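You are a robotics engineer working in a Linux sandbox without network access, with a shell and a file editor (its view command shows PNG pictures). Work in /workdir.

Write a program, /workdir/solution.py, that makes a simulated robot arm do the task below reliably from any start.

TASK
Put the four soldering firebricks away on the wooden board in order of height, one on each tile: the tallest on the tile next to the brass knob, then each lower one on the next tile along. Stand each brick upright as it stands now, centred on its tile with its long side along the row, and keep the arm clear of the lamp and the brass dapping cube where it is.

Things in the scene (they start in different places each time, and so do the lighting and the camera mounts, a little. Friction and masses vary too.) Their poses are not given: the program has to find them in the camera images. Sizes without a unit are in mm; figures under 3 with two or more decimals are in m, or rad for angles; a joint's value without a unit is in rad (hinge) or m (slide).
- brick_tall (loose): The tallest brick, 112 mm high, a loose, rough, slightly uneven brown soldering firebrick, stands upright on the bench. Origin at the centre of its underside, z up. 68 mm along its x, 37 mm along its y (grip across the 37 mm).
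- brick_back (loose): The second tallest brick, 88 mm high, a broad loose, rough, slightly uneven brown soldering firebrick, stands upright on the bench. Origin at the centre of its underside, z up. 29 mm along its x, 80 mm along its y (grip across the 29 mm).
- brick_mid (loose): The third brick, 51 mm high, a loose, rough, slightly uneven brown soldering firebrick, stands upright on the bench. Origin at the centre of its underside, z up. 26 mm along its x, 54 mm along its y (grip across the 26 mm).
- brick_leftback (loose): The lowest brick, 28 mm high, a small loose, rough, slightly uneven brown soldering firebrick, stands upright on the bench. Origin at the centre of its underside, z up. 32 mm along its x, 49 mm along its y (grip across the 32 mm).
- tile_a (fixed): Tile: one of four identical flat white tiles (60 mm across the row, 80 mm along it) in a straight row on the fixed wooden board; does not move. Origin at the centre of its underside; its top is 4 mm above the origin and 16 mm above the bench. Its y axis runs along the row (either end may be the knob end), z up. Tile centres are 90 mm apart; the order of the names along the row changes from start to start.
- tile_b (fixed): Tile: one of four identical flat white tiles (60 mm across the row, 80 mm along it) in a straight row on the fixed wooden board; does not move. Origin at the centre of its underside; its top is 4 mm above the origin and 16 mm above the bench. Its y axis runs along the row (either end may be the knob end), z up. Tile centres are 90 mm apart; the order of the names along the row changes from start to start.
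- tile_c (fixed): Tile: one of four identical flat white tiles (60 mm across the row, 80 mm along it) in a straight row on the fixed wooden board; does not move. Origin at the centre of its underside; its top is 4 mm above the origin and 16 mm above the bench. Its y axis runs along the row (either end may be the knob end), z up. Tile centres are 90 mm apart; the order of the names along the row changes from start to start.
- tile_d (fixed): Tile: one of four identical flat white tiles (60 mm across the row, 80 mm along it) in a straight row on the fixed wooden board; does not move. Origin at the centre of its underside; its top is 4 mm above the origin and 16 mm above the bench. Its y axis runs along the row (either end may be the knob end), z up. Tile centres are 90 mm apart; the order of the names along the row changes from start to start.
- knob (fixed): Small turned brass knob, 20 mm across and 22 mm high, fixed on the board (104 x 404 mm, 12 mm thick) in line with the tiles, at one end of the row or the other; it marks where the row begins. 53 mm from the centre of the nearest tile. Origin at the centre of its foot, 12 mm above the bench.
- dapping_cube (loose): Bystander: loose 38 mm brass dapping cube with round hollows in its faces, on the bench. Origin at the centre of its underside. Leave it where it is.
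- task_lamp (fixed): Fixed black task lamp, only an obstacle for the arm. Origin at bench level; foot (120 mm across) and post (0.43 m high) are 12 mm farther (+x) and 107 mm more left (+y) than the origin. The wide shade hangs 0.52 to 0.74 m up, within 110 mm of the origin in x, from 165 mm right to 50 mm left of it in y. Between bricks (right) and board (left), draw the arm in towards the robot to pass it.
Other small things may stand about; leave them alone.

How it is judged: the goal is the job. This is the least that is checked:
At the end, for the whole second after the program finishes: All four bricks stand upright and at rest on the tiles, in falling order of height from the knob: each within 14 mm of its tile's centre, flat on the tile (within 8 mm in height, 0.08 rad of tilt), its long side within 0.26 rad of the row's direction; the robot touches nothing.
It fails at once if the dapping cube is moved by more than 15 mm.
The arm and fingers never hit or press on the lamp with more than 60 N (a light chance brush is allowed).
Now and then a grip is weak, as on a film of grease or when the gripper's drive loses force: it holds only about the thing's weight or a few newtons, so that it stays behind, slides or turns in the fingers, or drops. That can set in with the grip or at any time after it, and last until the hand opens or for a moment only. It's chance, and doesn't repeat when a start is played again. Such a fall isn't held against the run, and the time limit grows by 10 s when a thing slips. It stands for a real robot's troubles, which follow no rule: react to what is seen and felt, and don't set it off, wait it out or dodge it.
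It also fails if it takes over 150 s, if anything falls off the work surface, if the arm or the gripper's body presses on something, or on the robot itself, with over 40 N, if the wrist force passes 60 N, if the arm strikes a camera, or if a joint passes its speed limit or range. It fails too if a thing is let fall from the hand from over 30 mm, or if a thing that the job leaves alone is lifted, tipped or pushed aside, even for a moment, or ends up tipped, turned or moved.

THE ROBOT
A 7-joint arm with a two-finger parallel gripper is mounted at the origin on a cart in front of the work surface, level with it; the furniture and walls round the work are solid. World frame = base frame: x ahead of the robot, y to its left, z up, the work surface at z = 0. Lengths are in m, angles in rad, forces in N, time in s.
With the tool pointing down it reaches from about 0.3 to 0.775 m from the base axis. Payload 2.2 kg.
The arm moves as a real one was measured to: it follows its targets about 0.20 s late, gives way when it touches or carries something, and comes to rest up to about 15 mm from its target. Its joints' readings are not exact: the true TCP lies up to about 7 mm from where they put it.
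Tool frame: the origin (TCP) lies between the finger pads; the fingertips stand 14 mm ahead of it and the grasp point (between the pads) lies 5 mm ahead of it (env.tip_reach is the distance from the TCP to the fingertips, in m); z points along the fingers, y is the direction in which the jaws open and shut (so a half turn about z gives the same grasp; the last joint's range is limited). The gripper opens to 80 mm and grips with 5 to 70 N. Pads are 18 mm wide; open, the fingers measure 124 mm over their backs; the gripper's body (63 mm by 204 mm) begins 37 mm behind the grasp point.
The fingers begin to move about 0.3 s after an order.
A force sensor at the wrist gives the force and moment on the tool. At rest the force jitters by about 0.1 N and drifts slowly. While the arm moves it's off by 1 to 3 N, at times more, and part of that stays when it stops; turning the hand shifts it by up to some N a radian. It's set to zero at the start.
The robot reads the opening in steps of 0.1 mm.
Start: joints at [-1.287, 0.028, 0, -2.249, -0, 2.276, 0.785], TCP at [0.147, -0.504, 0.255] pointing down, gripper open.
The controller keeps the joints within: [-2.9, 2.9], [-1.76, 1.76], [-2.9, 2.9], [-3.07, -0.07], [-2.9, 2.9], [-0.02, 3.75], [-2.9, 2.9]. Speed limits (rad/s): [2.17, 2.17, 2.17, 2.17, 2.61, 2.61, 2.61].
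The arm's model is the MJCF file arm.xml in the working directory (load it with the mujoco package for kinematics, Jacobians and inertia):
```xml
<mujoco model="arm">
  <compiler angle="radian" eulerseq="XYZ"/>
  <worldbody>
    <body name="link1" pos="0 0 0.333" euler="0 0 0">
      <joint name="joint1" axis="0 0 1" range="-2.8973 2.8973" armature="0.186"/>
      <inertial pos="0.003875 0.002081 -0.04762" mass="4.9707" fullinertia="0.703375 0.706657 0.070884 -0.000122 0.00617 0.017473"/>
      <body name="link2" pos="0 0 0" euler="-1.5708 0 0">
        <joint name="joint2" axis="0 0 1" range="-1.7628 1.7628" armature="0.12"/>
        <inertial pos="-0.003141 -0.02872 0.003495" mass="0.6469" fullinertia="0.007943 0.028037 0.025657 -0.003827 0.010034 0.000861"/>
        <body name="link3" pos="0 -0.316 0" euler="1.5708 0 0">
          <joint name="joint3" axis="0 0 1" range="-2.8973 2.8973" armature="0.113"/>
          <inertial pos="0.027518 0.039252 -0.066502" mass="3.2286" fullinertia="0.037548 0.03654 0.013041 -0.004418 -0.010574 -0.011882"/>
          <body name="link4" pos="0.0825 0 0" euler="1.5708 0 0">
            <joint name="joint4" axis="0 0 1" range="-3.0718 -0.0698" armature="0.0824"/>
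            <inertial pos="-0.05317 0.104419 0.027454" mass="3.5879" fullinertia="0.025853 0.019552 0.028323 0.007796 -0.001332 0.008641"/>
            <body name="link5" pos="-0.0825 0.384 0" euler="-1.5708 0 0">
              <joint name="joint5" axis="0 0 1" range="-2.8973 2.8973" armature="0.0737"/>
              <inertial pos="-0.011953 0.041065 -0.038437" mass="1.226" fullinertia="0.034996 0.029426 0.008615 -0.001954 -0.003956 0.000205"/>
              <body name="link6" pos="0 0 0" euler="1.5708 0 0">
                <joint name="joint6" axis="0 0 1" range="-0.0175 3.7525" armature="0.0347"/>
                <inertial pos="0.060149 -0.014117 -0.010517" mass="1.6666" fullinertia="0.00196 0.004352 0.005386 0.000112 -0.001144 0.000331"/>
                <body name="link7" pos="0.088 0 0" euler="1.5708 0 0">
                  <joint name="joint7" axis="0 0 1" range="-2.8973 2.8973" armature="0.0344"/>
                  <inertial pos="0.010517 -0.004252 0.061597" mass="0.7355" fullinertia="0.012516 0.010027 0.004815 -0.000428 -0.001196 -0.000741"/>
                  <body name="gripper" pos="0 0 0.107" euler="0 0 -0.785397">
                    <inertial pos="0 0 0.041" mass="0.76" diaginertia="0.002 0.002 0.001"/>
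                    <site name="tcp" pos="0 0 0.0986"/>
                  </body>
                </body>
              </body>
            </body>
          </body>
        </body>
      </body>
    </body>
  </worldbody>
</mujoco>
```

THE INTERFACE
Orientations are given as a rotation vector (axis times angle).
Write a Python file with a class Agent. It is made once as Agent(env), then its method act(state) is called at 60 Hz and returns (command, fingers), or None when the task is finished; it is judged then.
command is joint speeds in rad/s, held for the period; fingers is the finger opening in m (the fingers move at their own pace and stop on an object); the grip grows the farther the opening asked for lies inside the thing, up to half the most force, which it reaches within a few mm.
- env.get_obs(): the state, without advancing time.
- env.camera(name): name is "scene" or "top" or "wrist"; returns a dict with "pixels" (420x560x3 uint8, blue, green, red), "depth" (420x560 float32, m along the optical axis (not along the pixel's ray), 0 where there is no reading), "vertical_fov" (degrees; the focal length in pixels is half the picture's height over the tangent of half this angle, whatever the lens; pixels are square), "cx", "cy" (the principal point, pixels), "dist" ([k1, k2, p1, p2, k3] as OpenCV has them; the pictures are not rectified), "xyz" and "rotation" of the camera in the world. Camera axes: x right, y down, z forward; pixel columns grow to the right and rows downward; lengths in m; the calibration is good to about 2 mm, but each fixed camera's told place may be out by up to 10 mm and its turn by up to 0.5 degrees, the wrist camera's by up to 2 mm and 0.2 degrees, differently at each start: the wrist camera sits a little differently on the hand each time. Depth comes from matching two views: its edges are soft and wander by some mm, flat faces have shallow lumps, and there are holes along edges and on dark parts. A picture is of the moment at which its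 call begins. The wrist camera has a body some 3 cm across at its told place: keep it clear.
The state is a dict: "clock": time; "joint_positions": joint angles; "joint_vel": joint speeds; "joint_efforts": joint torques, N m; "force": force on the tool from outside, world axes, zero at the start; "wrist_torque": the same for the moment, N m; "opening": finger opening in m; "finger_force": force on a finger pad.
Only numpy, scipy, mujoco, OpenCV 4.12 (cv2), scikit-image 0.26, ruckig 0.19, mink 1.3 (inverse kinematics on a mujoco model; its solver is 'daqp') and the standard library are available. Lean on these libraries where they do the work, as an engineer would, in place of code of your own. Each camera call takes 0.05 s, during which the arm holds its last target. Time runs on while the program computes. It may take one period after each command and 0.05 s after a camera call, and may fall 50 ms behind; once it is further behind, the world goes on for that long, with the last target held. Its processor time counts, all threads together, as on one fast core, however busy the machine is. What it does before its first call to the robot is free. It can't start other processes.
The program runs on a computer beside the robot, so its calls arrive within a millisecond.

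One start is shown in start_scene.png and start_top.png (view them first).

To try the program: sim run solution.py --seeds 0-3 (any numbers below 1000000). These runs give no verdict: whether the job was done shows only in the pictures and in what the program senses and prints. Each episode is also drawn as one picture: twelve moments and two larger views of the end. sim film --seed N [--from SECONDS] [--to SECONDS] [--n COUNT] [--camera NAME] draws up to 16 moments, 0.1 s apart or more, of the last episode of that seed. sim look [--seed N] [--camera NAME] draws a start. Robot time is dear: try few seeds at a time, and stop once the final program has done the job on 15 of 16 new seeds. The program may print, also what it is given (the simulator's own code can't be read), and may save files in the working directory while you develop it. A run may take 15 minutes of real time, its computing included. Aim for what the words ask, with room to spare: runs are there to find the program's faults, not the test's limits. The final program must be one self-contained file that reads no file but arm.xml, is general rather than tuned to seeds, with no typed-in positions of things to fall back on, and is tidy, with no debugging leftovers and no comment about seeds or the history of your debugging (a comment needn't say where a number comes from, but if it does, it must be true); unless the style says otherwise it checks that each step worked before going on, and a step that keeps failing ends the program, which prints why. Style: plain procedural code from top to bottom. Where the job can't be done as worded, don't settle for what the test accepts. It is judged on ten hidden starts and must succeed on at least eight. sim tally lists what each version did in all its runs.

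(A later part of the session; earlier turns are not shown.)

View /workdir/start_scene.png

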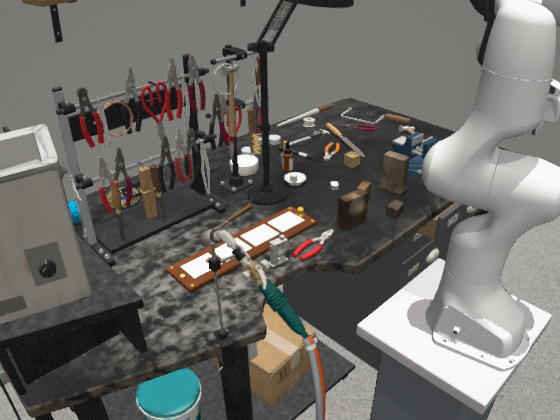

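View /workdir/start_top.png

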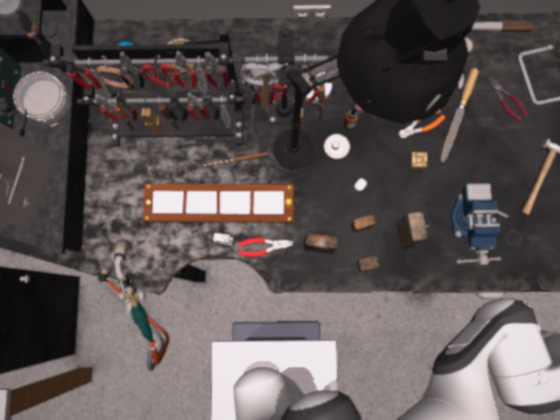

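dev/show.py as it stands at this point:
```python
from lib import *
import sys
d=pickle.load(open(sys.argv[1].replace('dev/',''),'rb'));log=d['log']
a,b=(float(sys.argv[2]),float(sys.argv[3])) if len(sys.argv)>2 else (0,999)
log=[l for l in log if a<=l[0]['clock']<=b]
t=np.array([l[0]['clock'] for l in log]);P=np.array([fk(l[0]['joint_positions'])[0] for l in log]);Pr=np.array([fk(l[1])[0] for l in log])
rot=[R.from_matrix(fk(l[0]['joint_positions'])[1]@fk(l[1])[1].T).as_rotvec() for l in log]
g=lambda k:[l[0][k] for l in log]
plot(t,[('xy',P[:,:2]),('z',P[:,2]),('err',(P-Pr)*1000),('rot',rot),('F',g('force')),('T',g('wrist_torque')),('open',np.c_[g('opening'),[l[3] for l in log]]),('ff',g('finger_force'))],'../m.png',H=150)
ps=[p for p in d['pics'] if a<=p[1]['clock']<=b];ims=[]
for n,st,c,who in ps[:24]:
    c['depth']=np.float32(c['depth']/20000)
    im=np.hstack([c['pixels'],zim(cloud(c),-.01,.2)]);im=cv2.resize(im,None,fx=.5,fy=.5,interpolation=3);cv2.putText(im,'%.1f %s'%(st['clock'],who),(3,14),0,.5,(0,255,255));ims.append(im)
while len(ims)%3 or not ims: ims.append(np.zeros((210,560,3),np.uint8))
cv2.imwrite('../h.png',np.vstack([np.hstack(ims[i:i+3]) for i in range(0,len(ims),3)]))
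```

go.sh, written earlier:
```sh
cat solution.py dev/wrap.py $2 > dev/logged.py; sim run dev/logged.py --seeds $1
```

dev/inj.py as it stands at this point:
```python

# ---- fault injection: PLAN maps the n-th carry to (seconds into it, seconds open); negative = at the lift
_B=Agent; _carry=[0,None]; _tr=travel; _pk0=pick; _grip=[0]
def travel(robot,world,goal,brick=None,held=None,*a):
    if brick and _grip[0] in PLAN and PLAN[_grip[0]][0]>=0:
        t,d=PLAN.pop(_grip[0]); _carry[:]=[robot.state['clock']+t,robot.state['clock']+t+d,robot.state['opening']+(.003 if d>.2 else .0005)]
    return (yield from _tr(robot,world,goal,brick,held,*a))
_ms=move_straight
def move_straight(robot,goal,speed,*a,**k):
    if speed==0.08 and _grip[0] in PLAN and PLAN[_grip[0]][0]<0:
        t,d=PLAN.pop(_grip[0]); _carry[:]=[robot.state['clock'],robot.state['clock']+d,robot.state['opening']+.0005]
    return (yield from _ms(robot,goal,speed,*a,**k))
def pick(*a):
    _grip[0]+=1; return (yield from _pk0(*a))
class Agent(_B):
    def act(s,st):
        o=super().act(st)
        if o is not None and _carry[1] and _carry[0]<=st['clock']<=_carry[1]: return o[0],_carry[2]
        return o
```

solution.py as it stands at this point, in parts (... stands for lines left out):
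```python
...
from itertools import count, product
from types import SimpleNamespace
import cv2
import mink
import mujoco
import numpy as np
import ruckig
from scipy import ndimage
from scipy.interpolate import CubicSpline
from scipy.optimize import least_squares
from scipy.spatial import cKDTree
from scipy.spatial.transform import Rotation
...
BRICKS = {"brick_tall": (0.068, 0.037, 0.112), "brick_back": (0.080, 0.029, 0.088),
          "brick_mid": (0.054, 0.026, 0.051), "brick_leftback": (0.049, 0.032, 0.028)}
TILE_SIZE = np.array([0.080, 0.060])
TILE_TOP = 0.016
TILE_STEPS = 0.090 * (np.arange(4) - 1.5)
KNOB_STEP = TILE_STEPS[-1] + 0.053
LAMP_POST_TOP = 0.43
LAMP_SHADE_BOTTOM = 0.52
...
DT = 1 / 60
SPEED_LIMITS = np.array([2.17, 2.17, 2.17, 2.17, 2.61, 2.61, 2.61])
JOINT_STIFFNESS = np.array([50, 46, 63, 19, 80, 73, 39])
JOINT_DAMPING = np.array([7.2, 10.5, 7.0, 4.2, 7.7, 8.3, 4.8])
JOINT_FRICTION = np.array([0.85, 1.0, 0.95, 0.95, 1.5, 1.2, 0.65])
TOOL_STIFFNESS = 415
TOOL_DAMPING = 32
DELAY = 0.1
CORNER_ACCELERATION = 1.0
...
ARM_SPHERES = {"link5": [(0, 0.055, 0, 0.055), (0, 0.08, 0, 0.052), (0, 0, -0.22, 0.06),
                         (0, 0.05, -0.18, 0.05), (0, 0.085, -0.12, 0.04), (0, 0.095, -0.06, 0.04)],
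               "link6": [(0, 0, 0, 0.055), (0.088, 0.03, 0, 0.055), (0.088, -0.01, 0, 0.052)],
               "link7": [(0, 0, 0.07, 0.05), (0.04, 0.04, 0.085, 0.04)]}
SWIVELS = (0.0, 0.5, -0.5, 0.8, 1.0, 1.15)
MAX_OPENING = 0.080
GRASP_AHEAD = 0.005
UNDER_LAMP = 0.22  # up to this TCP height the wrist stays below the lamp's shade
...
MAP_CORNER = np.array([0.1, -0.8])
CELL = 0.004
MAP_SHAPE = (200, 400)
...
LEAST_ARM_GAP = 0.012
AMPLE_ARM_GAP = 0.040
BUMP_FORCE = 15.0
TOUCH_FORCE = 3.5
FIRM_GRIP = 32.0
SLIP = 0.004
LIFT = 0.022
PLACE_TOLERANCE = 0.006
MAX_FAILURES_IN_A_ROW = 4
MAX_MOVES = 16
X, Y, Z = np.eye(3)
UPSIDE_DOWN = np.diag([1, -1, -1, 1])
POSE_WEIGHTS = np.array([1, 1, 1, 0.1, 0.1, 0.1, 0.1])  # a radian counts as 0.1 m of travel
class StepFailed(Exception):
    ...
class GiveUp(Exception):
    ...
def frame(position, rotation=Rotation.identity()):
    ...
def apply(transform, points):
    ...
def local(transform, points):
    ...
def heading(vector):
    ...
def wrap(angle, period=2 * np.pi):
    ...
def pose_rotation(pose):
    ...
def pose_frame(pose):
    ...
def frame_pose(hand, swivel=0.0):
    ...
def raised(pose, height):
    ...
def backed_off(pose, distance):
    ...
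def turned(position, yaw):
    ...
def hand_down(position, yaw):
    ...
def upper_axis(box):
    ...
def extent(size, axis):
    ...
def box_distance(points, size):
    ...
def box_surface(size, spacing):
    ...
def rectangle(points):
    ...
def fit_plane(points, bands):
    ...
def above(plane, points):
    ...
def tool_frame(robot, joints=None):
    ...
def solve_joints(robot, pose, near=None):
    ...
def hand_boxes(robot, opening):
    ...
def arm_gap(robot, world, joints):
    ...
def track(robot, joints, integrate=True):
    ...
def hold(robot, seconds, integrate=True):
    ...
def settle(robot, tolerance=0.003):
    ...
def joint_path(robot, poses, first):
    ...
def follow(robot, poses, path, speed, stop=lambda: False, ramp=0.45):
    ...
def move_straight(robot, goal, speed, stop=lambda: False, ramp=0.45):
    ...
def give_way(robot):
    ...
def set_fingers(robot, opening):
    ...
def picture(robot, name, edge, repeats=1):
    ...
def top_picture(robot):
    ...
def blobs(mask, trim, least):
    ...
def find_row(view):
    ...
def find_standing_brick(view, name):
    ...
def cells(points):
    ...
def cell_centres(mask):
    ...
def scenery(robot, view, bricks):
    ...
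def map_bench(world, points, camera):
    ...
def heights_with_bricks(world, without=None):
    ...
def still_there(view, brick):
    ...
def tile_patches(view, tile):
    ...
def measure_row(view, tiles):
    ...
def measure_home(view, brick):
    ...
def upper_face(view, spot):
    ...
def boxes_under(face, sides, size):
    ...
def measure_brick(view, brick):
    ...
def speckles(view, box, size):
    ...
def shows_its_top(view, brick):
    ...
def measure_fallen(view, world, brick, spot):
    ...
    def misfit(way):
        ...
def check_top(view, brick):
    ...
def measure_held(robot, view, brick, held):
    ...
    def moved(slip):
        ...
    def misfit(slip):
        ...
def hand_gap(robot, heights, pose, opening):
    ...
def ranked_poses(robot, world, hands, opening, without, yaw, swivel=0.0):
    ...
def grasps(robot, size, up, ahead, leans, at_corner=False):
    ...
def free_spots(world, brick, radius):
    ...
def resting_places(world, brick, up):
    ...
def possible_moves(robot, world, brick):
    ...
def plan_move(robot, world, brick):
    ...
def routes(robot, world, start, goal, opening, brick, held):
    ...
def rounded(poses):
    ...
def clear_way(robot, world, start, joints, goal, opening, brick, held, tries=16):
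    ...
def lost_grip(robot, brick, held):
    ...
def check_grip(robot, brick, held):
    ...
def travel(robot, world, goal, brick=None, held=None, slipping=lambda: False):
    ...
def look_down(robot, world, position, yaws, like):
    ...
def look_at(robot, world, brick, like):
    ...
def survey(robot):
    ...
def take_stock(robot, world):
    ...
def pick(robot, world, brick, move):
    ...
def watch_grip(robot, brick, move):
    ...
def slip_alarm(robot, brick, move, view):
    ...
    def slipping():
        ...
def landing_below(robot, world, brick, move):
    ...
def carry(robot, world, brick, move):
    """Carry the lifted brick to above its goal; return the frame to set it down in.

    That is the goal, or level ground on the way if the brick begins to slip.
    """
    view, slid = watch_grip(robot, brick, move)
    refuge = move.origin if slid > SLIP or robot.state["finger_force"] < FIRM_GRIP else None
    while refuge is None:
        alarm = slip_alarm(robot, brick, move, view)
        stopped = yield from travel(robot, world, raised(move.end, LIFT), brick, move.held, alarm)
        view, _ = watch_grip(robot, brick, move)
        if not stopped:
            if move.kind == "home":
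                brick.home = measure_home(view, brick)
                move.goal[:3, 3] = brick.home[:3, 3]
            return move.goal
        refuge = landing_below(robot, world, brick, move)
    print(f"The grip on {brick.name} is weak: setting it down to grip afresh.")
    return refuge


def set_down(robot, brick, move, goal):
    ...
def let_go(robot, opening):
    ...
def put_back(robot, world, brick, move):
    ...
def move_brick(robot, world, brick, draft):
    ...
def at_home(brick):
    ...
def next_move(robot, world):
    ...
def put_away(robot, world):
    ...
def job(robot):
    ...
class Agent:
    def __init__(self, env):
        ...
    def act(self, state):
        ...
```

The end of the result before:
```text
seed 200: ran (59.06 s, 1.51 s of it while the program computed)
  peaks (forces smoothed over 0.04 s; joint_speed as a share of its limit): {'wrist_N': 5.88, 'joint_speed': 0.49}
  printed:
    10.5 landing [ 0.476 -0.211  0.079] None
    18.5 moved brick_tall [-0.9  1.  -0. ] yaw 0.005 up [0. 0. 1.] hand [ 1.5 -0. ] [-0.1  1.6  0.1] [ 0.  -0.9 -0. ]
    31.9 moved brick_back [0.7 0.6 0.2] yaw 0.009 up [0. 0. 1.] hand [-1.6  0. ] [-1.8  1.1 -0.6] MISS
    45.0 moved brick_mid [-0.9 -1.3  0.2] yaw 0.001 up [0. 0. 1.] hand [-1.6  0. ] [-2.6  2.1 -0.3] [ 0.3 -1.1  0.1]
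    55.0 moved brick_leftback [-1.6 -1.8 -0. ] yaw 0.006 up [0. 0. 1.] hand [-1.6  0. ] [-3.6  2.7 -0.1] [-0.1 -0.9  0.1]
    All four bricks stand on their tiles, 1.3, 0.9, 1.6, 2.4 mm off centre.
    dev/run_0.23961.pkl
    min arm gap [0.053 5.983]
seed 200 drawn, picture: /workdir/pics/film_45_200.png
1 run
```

```bash
cd /workdir/dev; python show.py run_0.23961.pkl 8 30; cd ..; sed -i 's/(.003 if d>.2 else .0005)/.002/' dev/inj.py; (cat dev/inj.py; echo "PLAN={1:(.5,.2),3:(1.0,.18),5:(1.6,.18),7:(.6,.18)}") > dev/i1.py; sh go.sh 205 dev/i1.py
```

View /workdir/m.png

```text
seed 205: ran (139.56 s, 3.34 s of it while the program computed)
  peaks (forces smoothed over 0.04 s; joint_speed as a share of its limit): {'wrist_N': 4.87, 'joint_speed': 0.56}
  printed:
    11.1 GRIP brick_tall [-13.748   0.     27.685] -0.011 ff 35
    11.1 landing [ 0.485 -0.161  0.06 ] [ 0.485 -0.161  0.058]
    The grip on brick_tall is weak: setting it down to grip afresh.
    14.6 moved brick_tall [-184.6   29.8  -15.5] yaw -0.722 up [0. 0. 1.] hand [ 0.8 -0. ]
    24.2 moved brick_tall [-0.4  1.6  0.3] yaw 0.001 up [0. 0. 1.] hand [ 1.5 -0. ] [-2.6  2.3  0. ] [-0.4 -1.   0. ]
    30.8 GRIP brick_back [-25.993   0.     19.362] 0.052 ff 34
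    30.8 landing [ 0.42  -0.15   0.074] None
    39.0 moved brick_back [-0.1 10.4 -0.4] yaw -0.035 up [0. 0. 1.] hand [ 1.5 -0. ] [-1.9  0.1  0.1] MISS
    46.6 moved brick_back [ 0.2  0.4 -0.3] yaw -0.004 up [0. 0. 1.] hand [1.5 0. ] [0.6 2.6 0.1] MISS
    Trying again: brick_mid slipped out of the fingers.
    60.2 fallen brick_mid [ 0.438 -0.156  0.073] -> [ 0.432 -0.167  0.028] up [0. 0. 1.] unsure True
    60.2 top? True
    70.0 moved brick_mid [-380.5   29.2  -16.1] yaw -0.722 up [0. 0. 1.] hand [-0.8  0. ]
    Trying again: brick_mid slipped out of the fingers.
    82.7 fallen brick_mid [ 0.471 -0.123  0.064] -> [ 0.527 -0.108  0.015] up [0. 1. 0.] unsure True
    93.5 moved brick_mid [-381.8   29.   -29.1] yaw -1.517 up [0. 1. 0.] hand [-0.  0.]
    108.0 top? True
    108.0 moved brick_mid [-376.7   26.8  -16. ] yaw -1.491 up [0. 0. 1.] hand [1.6 0. ]
    120.9 moved brick_mid [-0.9 -0.9  0.1] yaw -0.003 up [0. 0. 1.] hand [1.5 0. ] [-0.7  1.7  0.1] [-0.   0.3 -0. ]
    134.5 moved brick_leftback [-0.4 -0.4 -0.3] yaw 0.002 up [0. 0. 1.] hand [1.5 0.8] [ 1.7  5.2 -1. ] [ 0.2 -1.1  0. ]
    All four bricks stand on their tiles, 1.7, 0.4, 1.2, 0.6 mm off centre.
    dev/run_0.22204.pkl
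    min arm gap [ 0.037 15.658]
seed 205 drawn, picture: /workdir/pics/film_46_205.png
1 run
```

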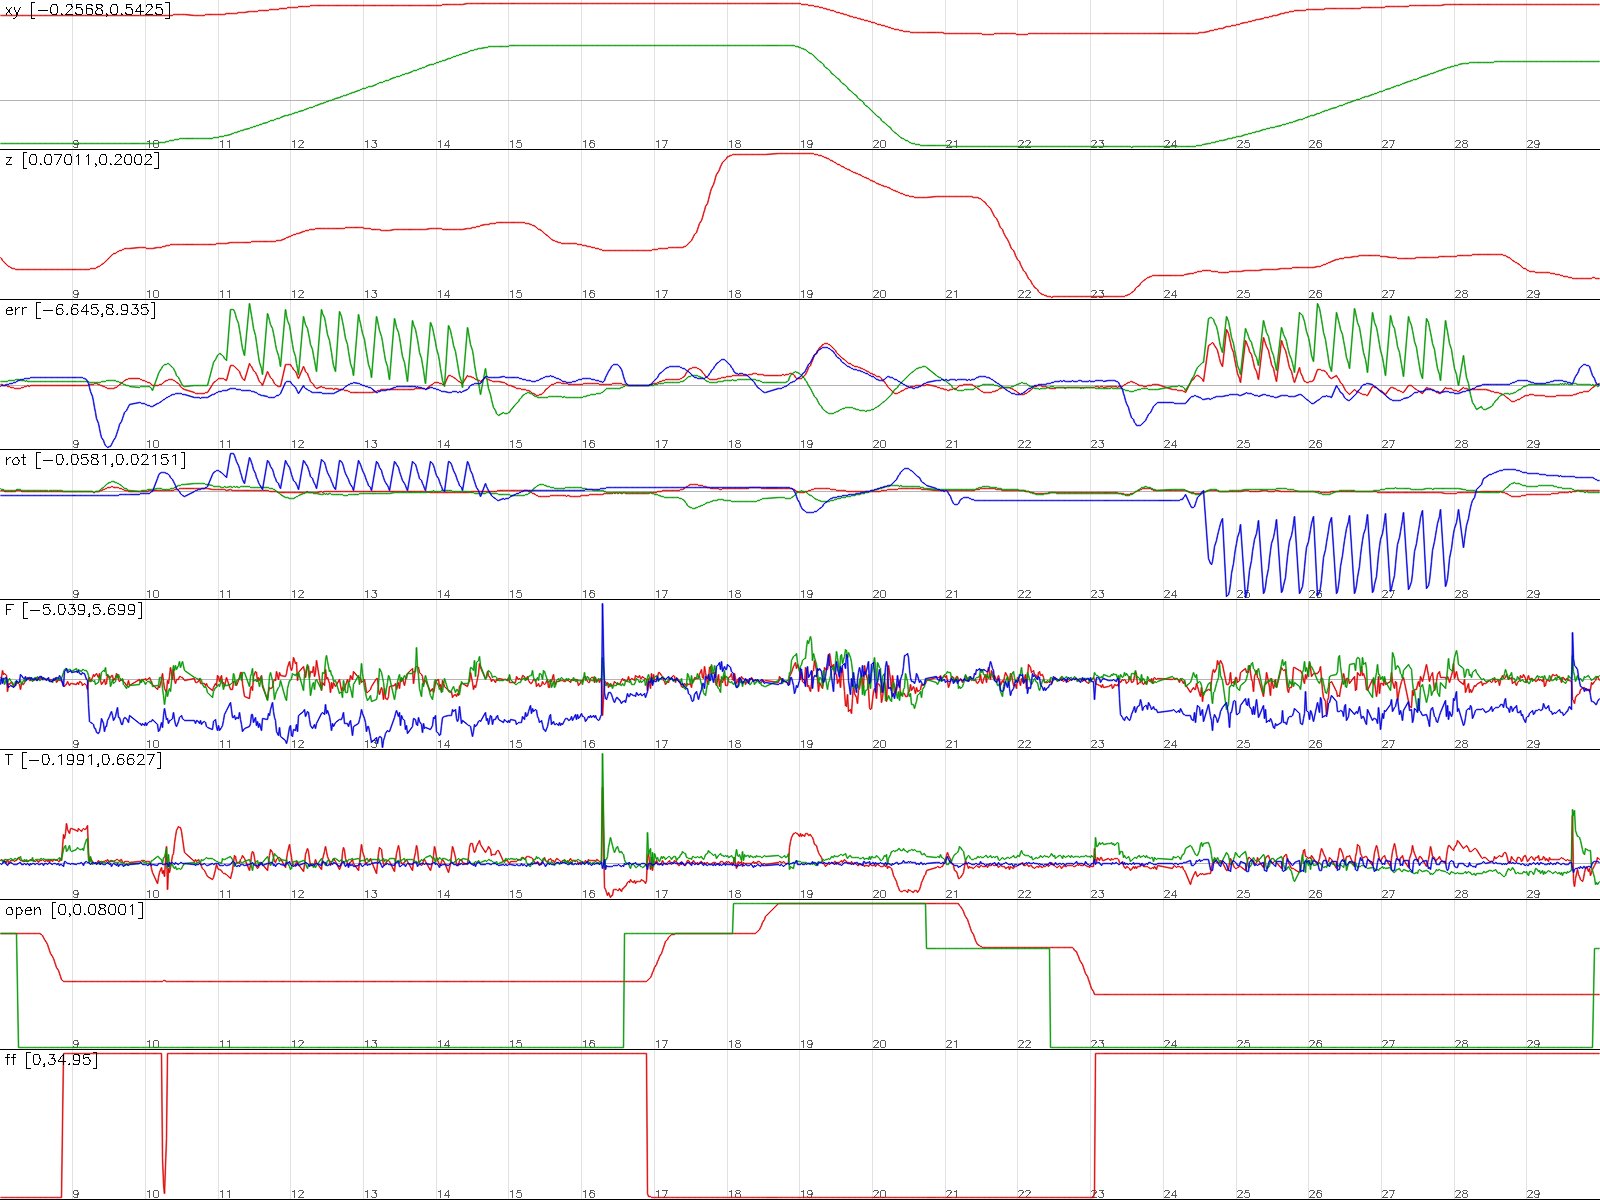

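```bash
cd /workdir; python - <<'E'
s=open('solution.py').read()
def rep(a,b,n=1):
    global s
    assert s.count(a)==n,a;s=s.replace(a,b)
rep('''            return move.goal
''','''            pose = frame_pose(move.goal @ np.linalg.inv(move.held))
            if hand_gap(robot, heights_with_bricks(world, brick), pose, move.opening) < 0:
                raise StepFailed(f"{brick.name} has shifted in the fingers and leaves the hand no room")
            return move.goal
''')
open('solution.py','w').write(s)
E
rm -f dev/run_*; (cat dev/inj.py; echo "PLAN={1:(1.25,.4)}") > dev/i1.py; sh go.sh 200 dev/i1.py;
```

```text
seed 200: ran (71.08 s, 2.13 s of it while the program computed)
  peaks (forces smoothed over 0.04 s; joint_speed as a share of its limit): {'wrist_N': 5.93, 'joint_speed': 0.55}
  printed:
    Trying again: brick_tall slipped out of the fingers.
    18.5 fallen brick_tall [ 0.496 -0.071  0.092] -> [ 0.491 -0.083  0.057] up [0. 0. 1.] unsure True
    18.5 top? True
    30.5 moved brick_tall [ 0.   2.6 -0.2] yaw 0.001 up [0. 0. 1.] hand [ 1.5 -0. ] [0.  1.6 0.2] [ 0.1 -1.3  0.1]
    43.9 moved brick_back [ 0.2 -0.3  0.3] yaw 0.000 up [0. 0. 1.] hand [-1.6 -0. ] [-1.8  1.1 -0.6] MISS
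    56.9 moved brick_mid [-0.9 -0.7  0.2] yaw -0.003 up [0. 0. 1.] hand [-1.6  0. ] [-2.8  2.1 -0.3] [ 0.4 -1.   0.1]
    66.9 moved brick_leftback [-1.2 -1.5 -0. ] yaw -0.001 up [0. 0. 1.] hand [-1.6  0. ] [-3.7  2.7 -0.1] [ 0.1 -0.9  0.1]
    All four bricks stand on their tiles, 2.6, 0.4, 1.1, 2.0 mm off centre.
    dev/run_0.23961.pkl
    min arm gap [0.053 6.125]
seed 200 drawn, picture: /workdir/pics/film_47_200.png
1 run
```

```bash
cd /workdir; rm -f dev/run_*; (cat dev/inj.py; echo "PLAN={1:(1.7,.4)}") > dev/i1.py; sh go.sh 200 dev/i1.py;
```

```text
seed 200: ran (71.22 s, 2.12 s of it while the program computed)
  peaks (forces smoothed over 0.04 s; joint_speed as a share of its limit): {'wrist_N': 5.8, 'joint_speed': 0.55}
  printed:
    Trying again: brick_tall slipped out of the fingers.
    19.1 fallen brick_tall [0.507 0.009 0.098] -> [ 0.489 -0.026  0.071] up [0.146 0.    0.989] unsure True
    19.1 top? True
    30.1 moved brick_tall [-1.5  2.9  0.2] yaw -0.007 up [0. 0. 1.] hand [-1.6 -0.5] [-1.9 -0.4  0.4] [ 0.1 -1.  -0.2]
    43.7 moved brick_back [0.9 0.3 0.2] yaw 0.020 up [0. 0. 1.] hand [-1.6  0. ] [-2.   1.1 -0.6] MISS
    57.0 moved brick_mid [-1.6 -1.3  0.2] yaw 0.006 up [0. 0. 1.] hand [-1.6 -0. ] [-2.7  2.1 -0.3] [ 0.4 -1.   0.1]
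    67.0 moved brick_leftback [-0.9 -1.5 -0. ] yaw -0.004 up [0. 0. 1.] hand [-1.6 -0. ] [-3.6  2.7 -0.1] [ 0.  -0.9  0.1]
    All four bricks stand on their tiles, 3.2, 0.9, 2.1, 1.8 mm off centre.
    dev/run_0.23961.pkl
    min arm gap [0.053 6.092]
seed 200 drawn, picture: /workdir/pics/film_48_200.png
1 run
```

```bash
cd /workdir; python - <<'E'
import ast,re
s=open('solution.py').read();t=ast.parse(s)
names=[n.name for n in t.body if isinstance(n,ast.FunctionDef)]+[x.id for n in t.body if isinstance(n,ast.Assign) for x in n.targets if isinstance(x,ast.Name)]
print('unused',[n for n in names if len(re.findall(r'\b'+n+r'\b',s))<2])
for f in t.body:
    if isinstance(f,ast.FunctionDef):
        used={n.id for n in ast.walk(f) if isinstance(n,ast.Name) and isinstance(n.ctx,ast.Load)}
        u=[a.arg for a in f.args.args if a.arg not in used]+[n.id for n in ast.walk(f) if isinstance(n,ast.Name) and isinstance(n.ctx,ast.Store) and n.id not in used and n.id!='_']
        if u: print(f.name,u)
E
grep -n '#' solution.py | grep -v -- '-----'; md5sum solution.py; sim run solution.py --seeds 300-307 | grep -v drawn
```

```text
unused []
22:# The things, tallest brick first: length, width, height.
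32:# The arm. Stiffness, damping and friction are rough values, guided by fits to recorded motions.
42:# Spheres (x, y, z, radius) that stand for the forearm and wrist, in their links' frames.
50:UNDER_LAMP = 0.22  # up to this TCP height the wrist stays below the lamp's shade
52:# The map of the bench: corner, cell size and number of cells.
57:# Margins and thresholds, in m and N.
71:POSE_WEIGHTS = np.array([1, 1, 1, 0.1, 0.1, 0.1, 0.1])  # a radian counts as 0.1 m of travel
589:        # A brick topples top first; the pattern on its top tells later whether this one did.
942:    # Closing pads centre the brick between them and turn it square to them.
1032:    # A weak grip lets the brick slide back up the fingers without the touch being felt.
ccdcc76d48ace913102891458c108d72  solution.py
seed 300: ran (63.04 s, 1.61 s of it while the program computed)
  peaks (forces smoothed over 0.04 s; joint_speed as a share of its limit): {'wrist_N': 3.54, 'joint_speed': 0.57}
  printed:
    All four bricks stand on their tiles, 0.7, 1.0, 3.5, 2.3 mm off centre.
seed 301: ran (76.81 s, 1.74 s of it while the program computed)
  peaks (forces smoothed over 0.04 s; joint_speed as a share of its limit): {'wrist_N': 12.88, 'joint_speed': 0.56}
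  printed:
    The grip on brick_leftback is weak: setting it down to grip afresh.
    The grip on brick_leftback is weak: setting it down to grip afresh.
    All four bricks stand on their tiles, 1.5, 0.9, 1.4, 1.3 mm off centre.
seed 302: ran (63.78 s, 1.48 s of it while the program computed)
  peaks (forces smoothed over 0.04 s; joint_speed as a share of its limit): {'wrist_N': 4.02, 'joint_speed': 0.56}
  printed:
    All four bricks stand on their tiles, 0.3, 1.2, 2.1, 2.3 mm off centre.
seed 303: ran (71.2 s, 1.75 s of it while the program computed)
  peaks (forces smoothed over 0.04 s; joint_speed as a share of its limit): {'wrist_N': 4.14, 'joint_speed': 0.56}
  printed:
    The grip on brick_tall is weak: setting it down to grip afresh.
    All four bricks stand on their tiles, 1.6, 1.3, 2.8, 2.3 mm off centre.
seed 304: ran (65.14 s, 2.23 s of it while the program computed)
  peaks (forces smoothed over 0.04 s; joint_speed as a share of its limit): {'wrist_N': 3.69, 'joint_speed': 0.55}
  printed:
    All four bricks stand on their tiles, 1.6, 0.9, 2.0, 0.1 mm off centre.
seed 305: ran (63.96 s, 2.09 s of it while the program computed)
  peaks (forces smoothed over 0.04 s; joint_speed as a share of its limit): {'wrist_N': 4.22, 'joint_speed': 0.56}
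  printed:
    All four bricks stand on their tiles, 2.9, 1.9, 2.1, 0.7 mm off centre.
seed 306: ran (58.87 s, 1.68 s of it while the program computed)
  peaks (forces smoothed over 0.04 s; joint_speed as a share of its limit): {'wrist_N': 4.99, 'joint_speed': 0.57}
  printed:
    All four bricks stand on their tiles, 1.5, 0.4, 0.2, 1.2 mm off centre.
seed 307: ran (63.94 s, 1.72 s of it while the program computed)
  peaks (forces smoothed over 0.04 s; joint_speed as a share of its limit): {'wrist_N': 4.16, 'joint_speed': 0.54}
  printed:
    All four bricks stand on their tiles, 1.5, 2.5, 3.7, 3.9 mm off centre.
8 run
```

```bash
cd /workdir; sim run solution.py --seeds 308-315 | grep -v drawn; python - <<'E'
import cv2,glob,numpy as np
ims=[]
for s in range(300,316):
    im=cv2.imread(glob.glob(f'pics/film_*_{s}.png')[0])[675:,600:][140:310,110:480];im=cv2.resize(im,None,fx=1.3,fy=1.3,interpolation=2);cv2.putText(im,str(s),(3,16),0,.6,(0,255,255),2);ims.append(im)
cv2.imwrite('m.png',np.vstack([np.hstack(ims[i:i+4]) for i in range(0,16,4)]))
E
```

View /workdir/m.png

```text
seed 308: ran (68.93 s, 1.85 s of it while the program computed)
  peaks (forces smoothed over 0.04 s; joint_speed as a share of its limit): {'wrist_N': 4.18, 'joint_speed': 0.5}
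  printed:
    The grip on brick_mid is weak: setting it down to grip afresh.
    All four bricks stand on their tiles, 1.8, 1.4, 2.0, 2.0 mm off centre.
seed 309: ran (64.85 s, 1.4 s of it while the program computed)
  peaks (forces smoothed over 0.04 s; joint_speed as a share of its limit): {'wrist_N': 3.92, 'joint_speed': 0.47}
  printed:
    All four bricks stand on their tiles, 1.5, 3.1, 1.7, 1.5 mm off centre.
seed 310: ran (77.65 s, 2.38 s of it while the program computed)
  peaks (forces smoothed over 0.04 s; joint_speed as a share of its limit): {'wrist_N': 4.35, 'joint_speed': 0.5}
  printed:
    The grip on brick_mid is weak: setting it down to grip afresh.
    The grip on brick_leftback is weak: setting it down to grip afresh.
    Trying again: brick_leftback slipped out of the fingers.
    All four bricks stand on their tiles, 1.7, 1.2, 0.8, 1.0 mm off centre.
seed 311: ran (63.92 s, 1.35 s of it while the program computed)
  peaks (forces smoothed over 0.04 s; joint_speed as a share of its limit): {'wrist_N': 4.08, 'joint_speed': 0.48}
  printed:
    All four bricks stand on their tiles, 1.5, 0.6, 1.7, 1.4 mm off centre.
seed 312: ran (66.74 s, 1.36 s of it while the program computed)
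  peaks (forces smoothed over 0.04 s; joint_speed as a share of its limit): {'wrist_N': 6.2, 'joint_speed': 0.56}
  printed:
    The grip on brick_mid is weak: setting it down to grip afresh.
    All four bricks stand on their tiles, 2.4, 0.5, 1.2, 1.1 mm off centre.
seed 313: ran (69.47 s, 1.33 s of it while the program computed)
  peaks (forces smoothed over 0.04 s; joint_speed as a share of its limit): {'wrist_N': 3.34, 'joint_speed': 0.56}
  printed:
    The grip on brick_back is weak: setting it down to grip afresh.
    All four bricks stand on their tiles, 0.7, 0.8, 1.9, 1.0 mm off centre.
seed 314: ran (60.39 s, 1.27 s of it while the program computed)
  peaks (forces smoothed over 0.04 s; joint_speed as a share of its limit): {'wrist_N': 4.84, 'joint_speed': 0.55}
  printed:
    All four bricks stand on their tiles, 3.1, 1.3, 2.0, 1.7 mm off centre.
seed 315: ran (75.03 s, 1.65 s of it while the program computed)
  peaks (forces smoothed over 0.04 s; joint_speed as a share of its limit): {'wrist_N': 4.13, 'joint_speed': 0.5}
  printed:
    The grip on brick_back is weak: setting it down to grip afresh.
    The grip on brick_mid is weak: setting it down to grip afresh.
    All four bricks stand on their tiles, 1.3, 0.9, 0.7, 0.2 mm off centre.
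8 run
```

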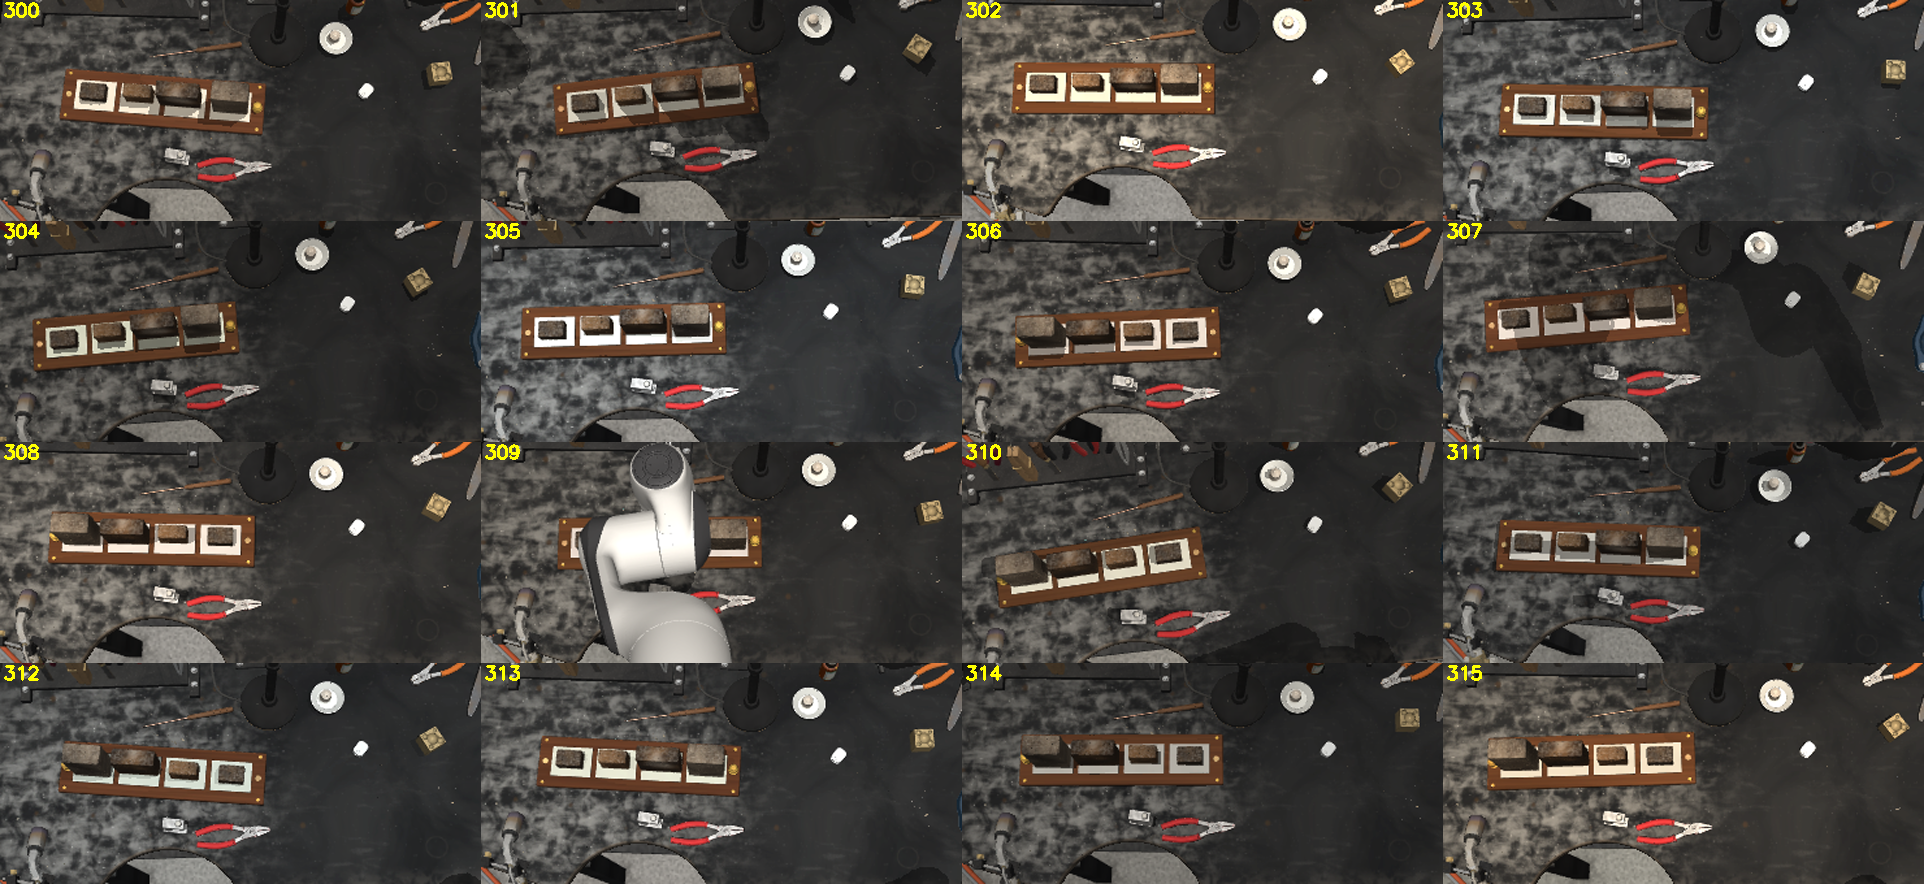

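```bash
cd /workdir; sim film --seed 309 --from 59 --to 64.5 --n 4 --camera top; sim film --seed 301 --from 49 --to 73 --n 16 --camera wrist; sim tally solution.py | tail -30; md5sum solution.py; python - <<'E'
import cv2,glob,numpy as np
a=cv2.imread(glob.glob('pics/part_*_309.png')[0]);b=cv2.imread(glob.glob('pics/film_*_309.png')[0])[675:];c=cv2.imread(glob.glob('pics/part_*_301.png')[0])
cv2.imwrite('m.png',np.vstack([cv2.resize(a,(1200,a.shape[0]*1200//a.shape[1])),b,c]))
E
```

View /workdir/m.png

```text
picture: /workdir/pics/part_2_309.png
picture: /workdir/pics/part_3_301.png
versions 1-6: 22 runs
version 7, dev/logged.py: 1 runs, on seeds 8; peak wrist force 5 N, highest fall 0 mm, largest shift of a thing to be left alone 0 mm
version 8, dev/logged.py: 1 runs, on seeds 9; peak wrist force 4 N, highest fall 1 mm, largest shift of a thing to be left alone 0 mm
version 9, dev/logged.py: 1 runs, on seeds 9; peak wrist force 4 N, highest fall 0 mm, largest shift of a thing to be left alone 0 mm
version 10, solution.py: 8 runs, on seeds 100-107; peak wrist force 12 N, highest fall 0 mm, largest shift of a thing to be left alone 0 mm
version 11, dev/logged.py: 2 runs, on seeds 100,103; peak wrist force 4 N, highest fall 0 mm, largest shift of a thing to be left alone 0 mm
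version 12, dev/dump2.py: 1 runs, on seeds 100; peak wrist force 0 N, highest fall 0 mm, largest shift of a thing to be left alone 0 mm
version 13, solution.py: 8 runs, on seeds 200-207; peak wrist force 30 N, highest fall 8 mm, largest shift of a thing to be left alone 0 mm
version 14, dev/logged.py: 1 runs, on seeds 200; peak wrist force 6 N, highest fall 0 mm, largest shift of a thing to be left alone 0 mm
version 15, dev/logged.py: 1 runs, on seeds 205; peak wrist force 5 N, highest fall 24 mm, largest shift of a thing to be left alone 0 mm
version 16, dev/logged.py: 1 runs, on seeds 200; peak wrist force 6 N, highest fall 4 mm, largest shift of a thing to be left alone 0 mm
version 17, dev/logged.py: 1 runs, on seeds 200; peak wrist force 6 N, highest fall 7 mm, largest shift of a thing to be left alone 0 mm
version 18, solution.py as it stands: 16 runs, on seeds 300-315; peak wrist force 13 N, highest fall 0 mm, largest shift of a thing to be left alone 0 mm
ccdcc76d48ace913102891458c108d72  solution.py
```

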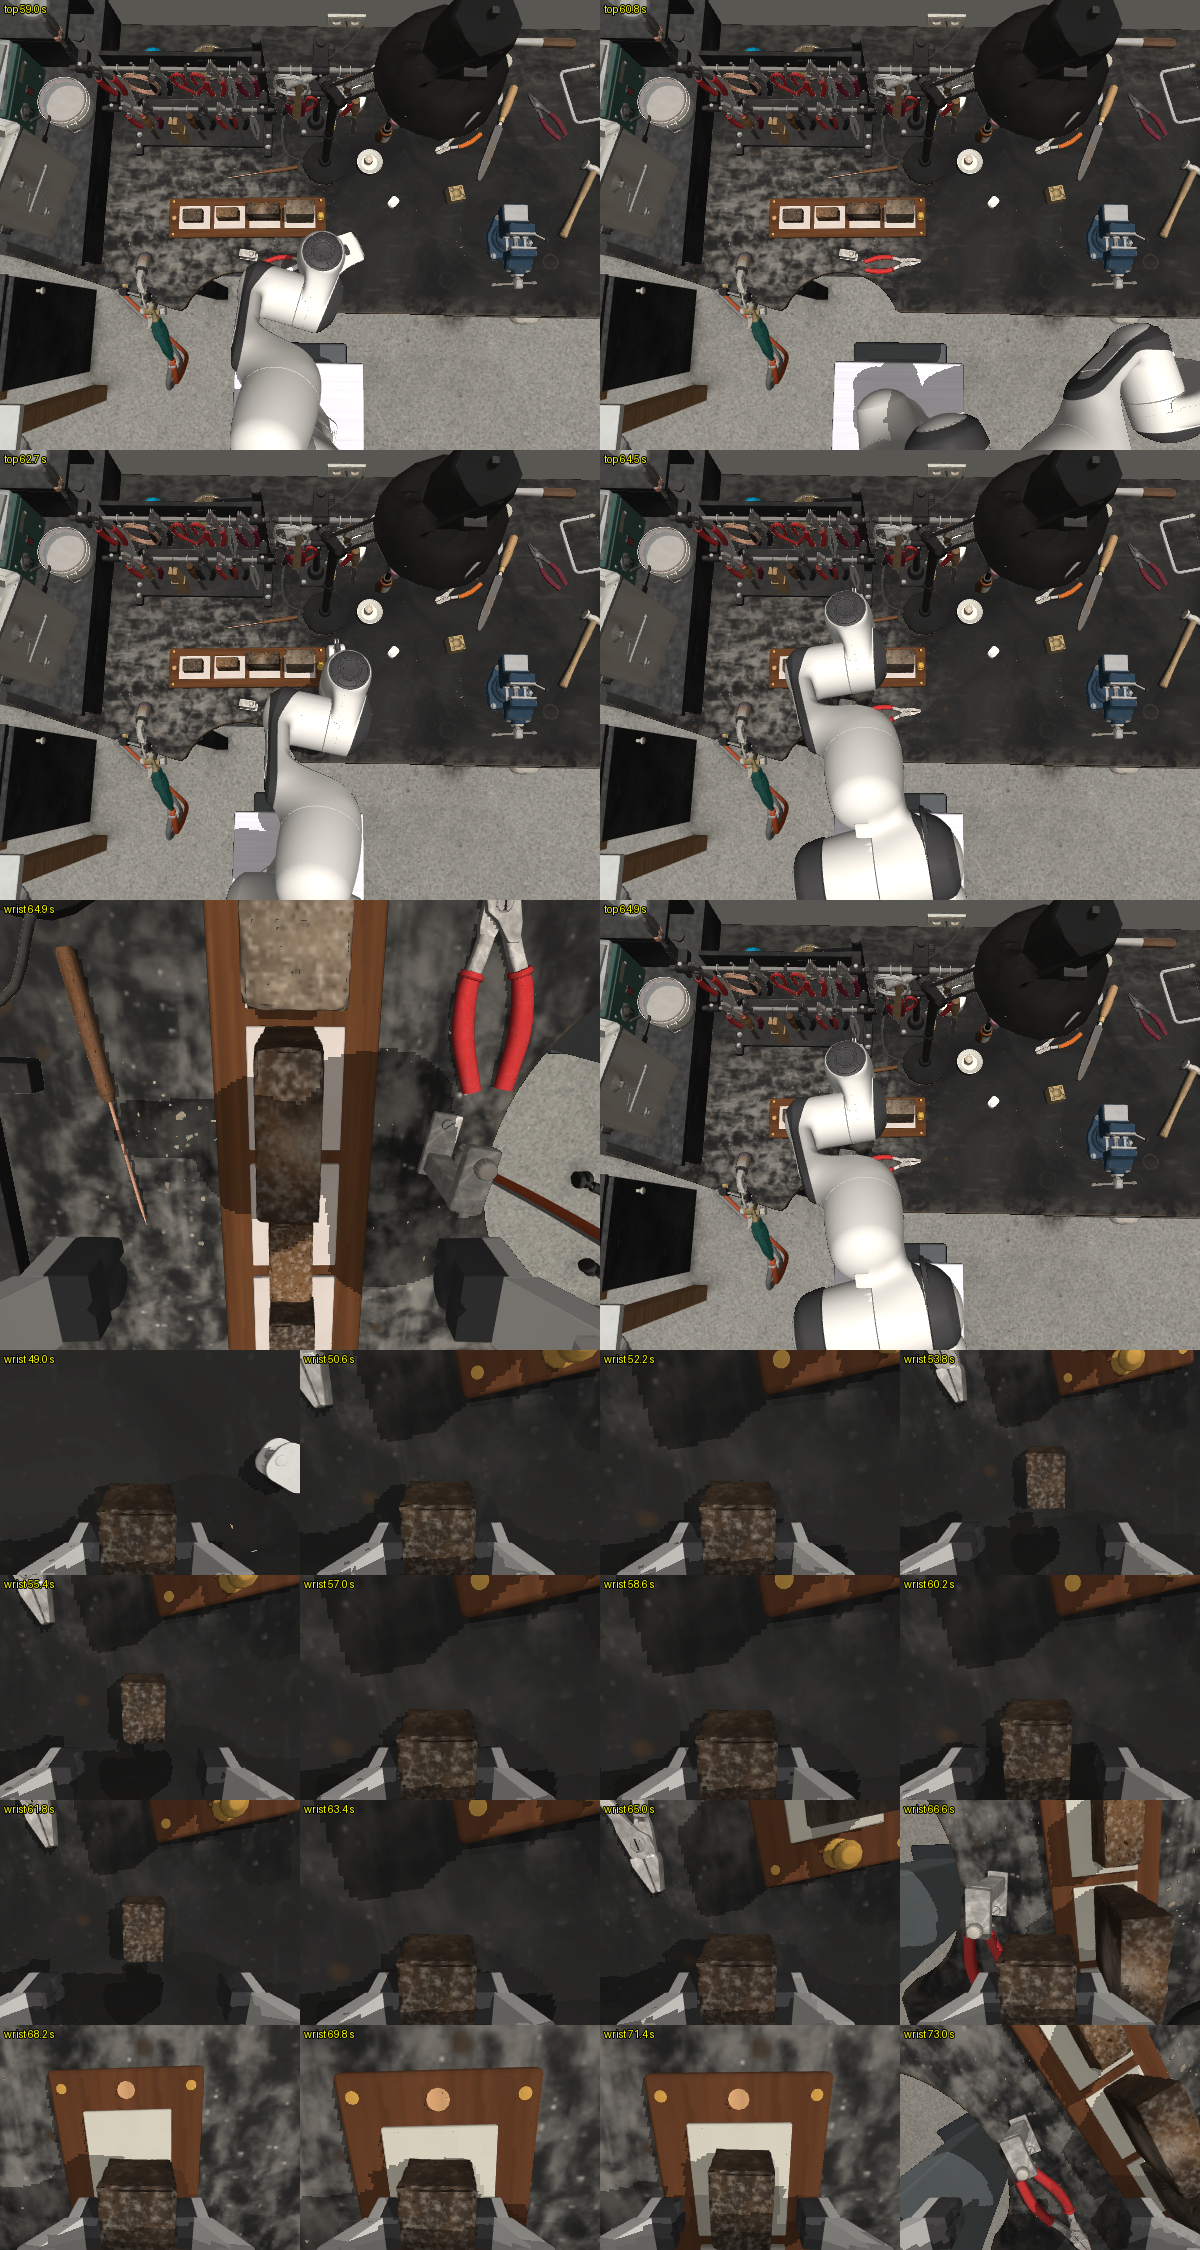

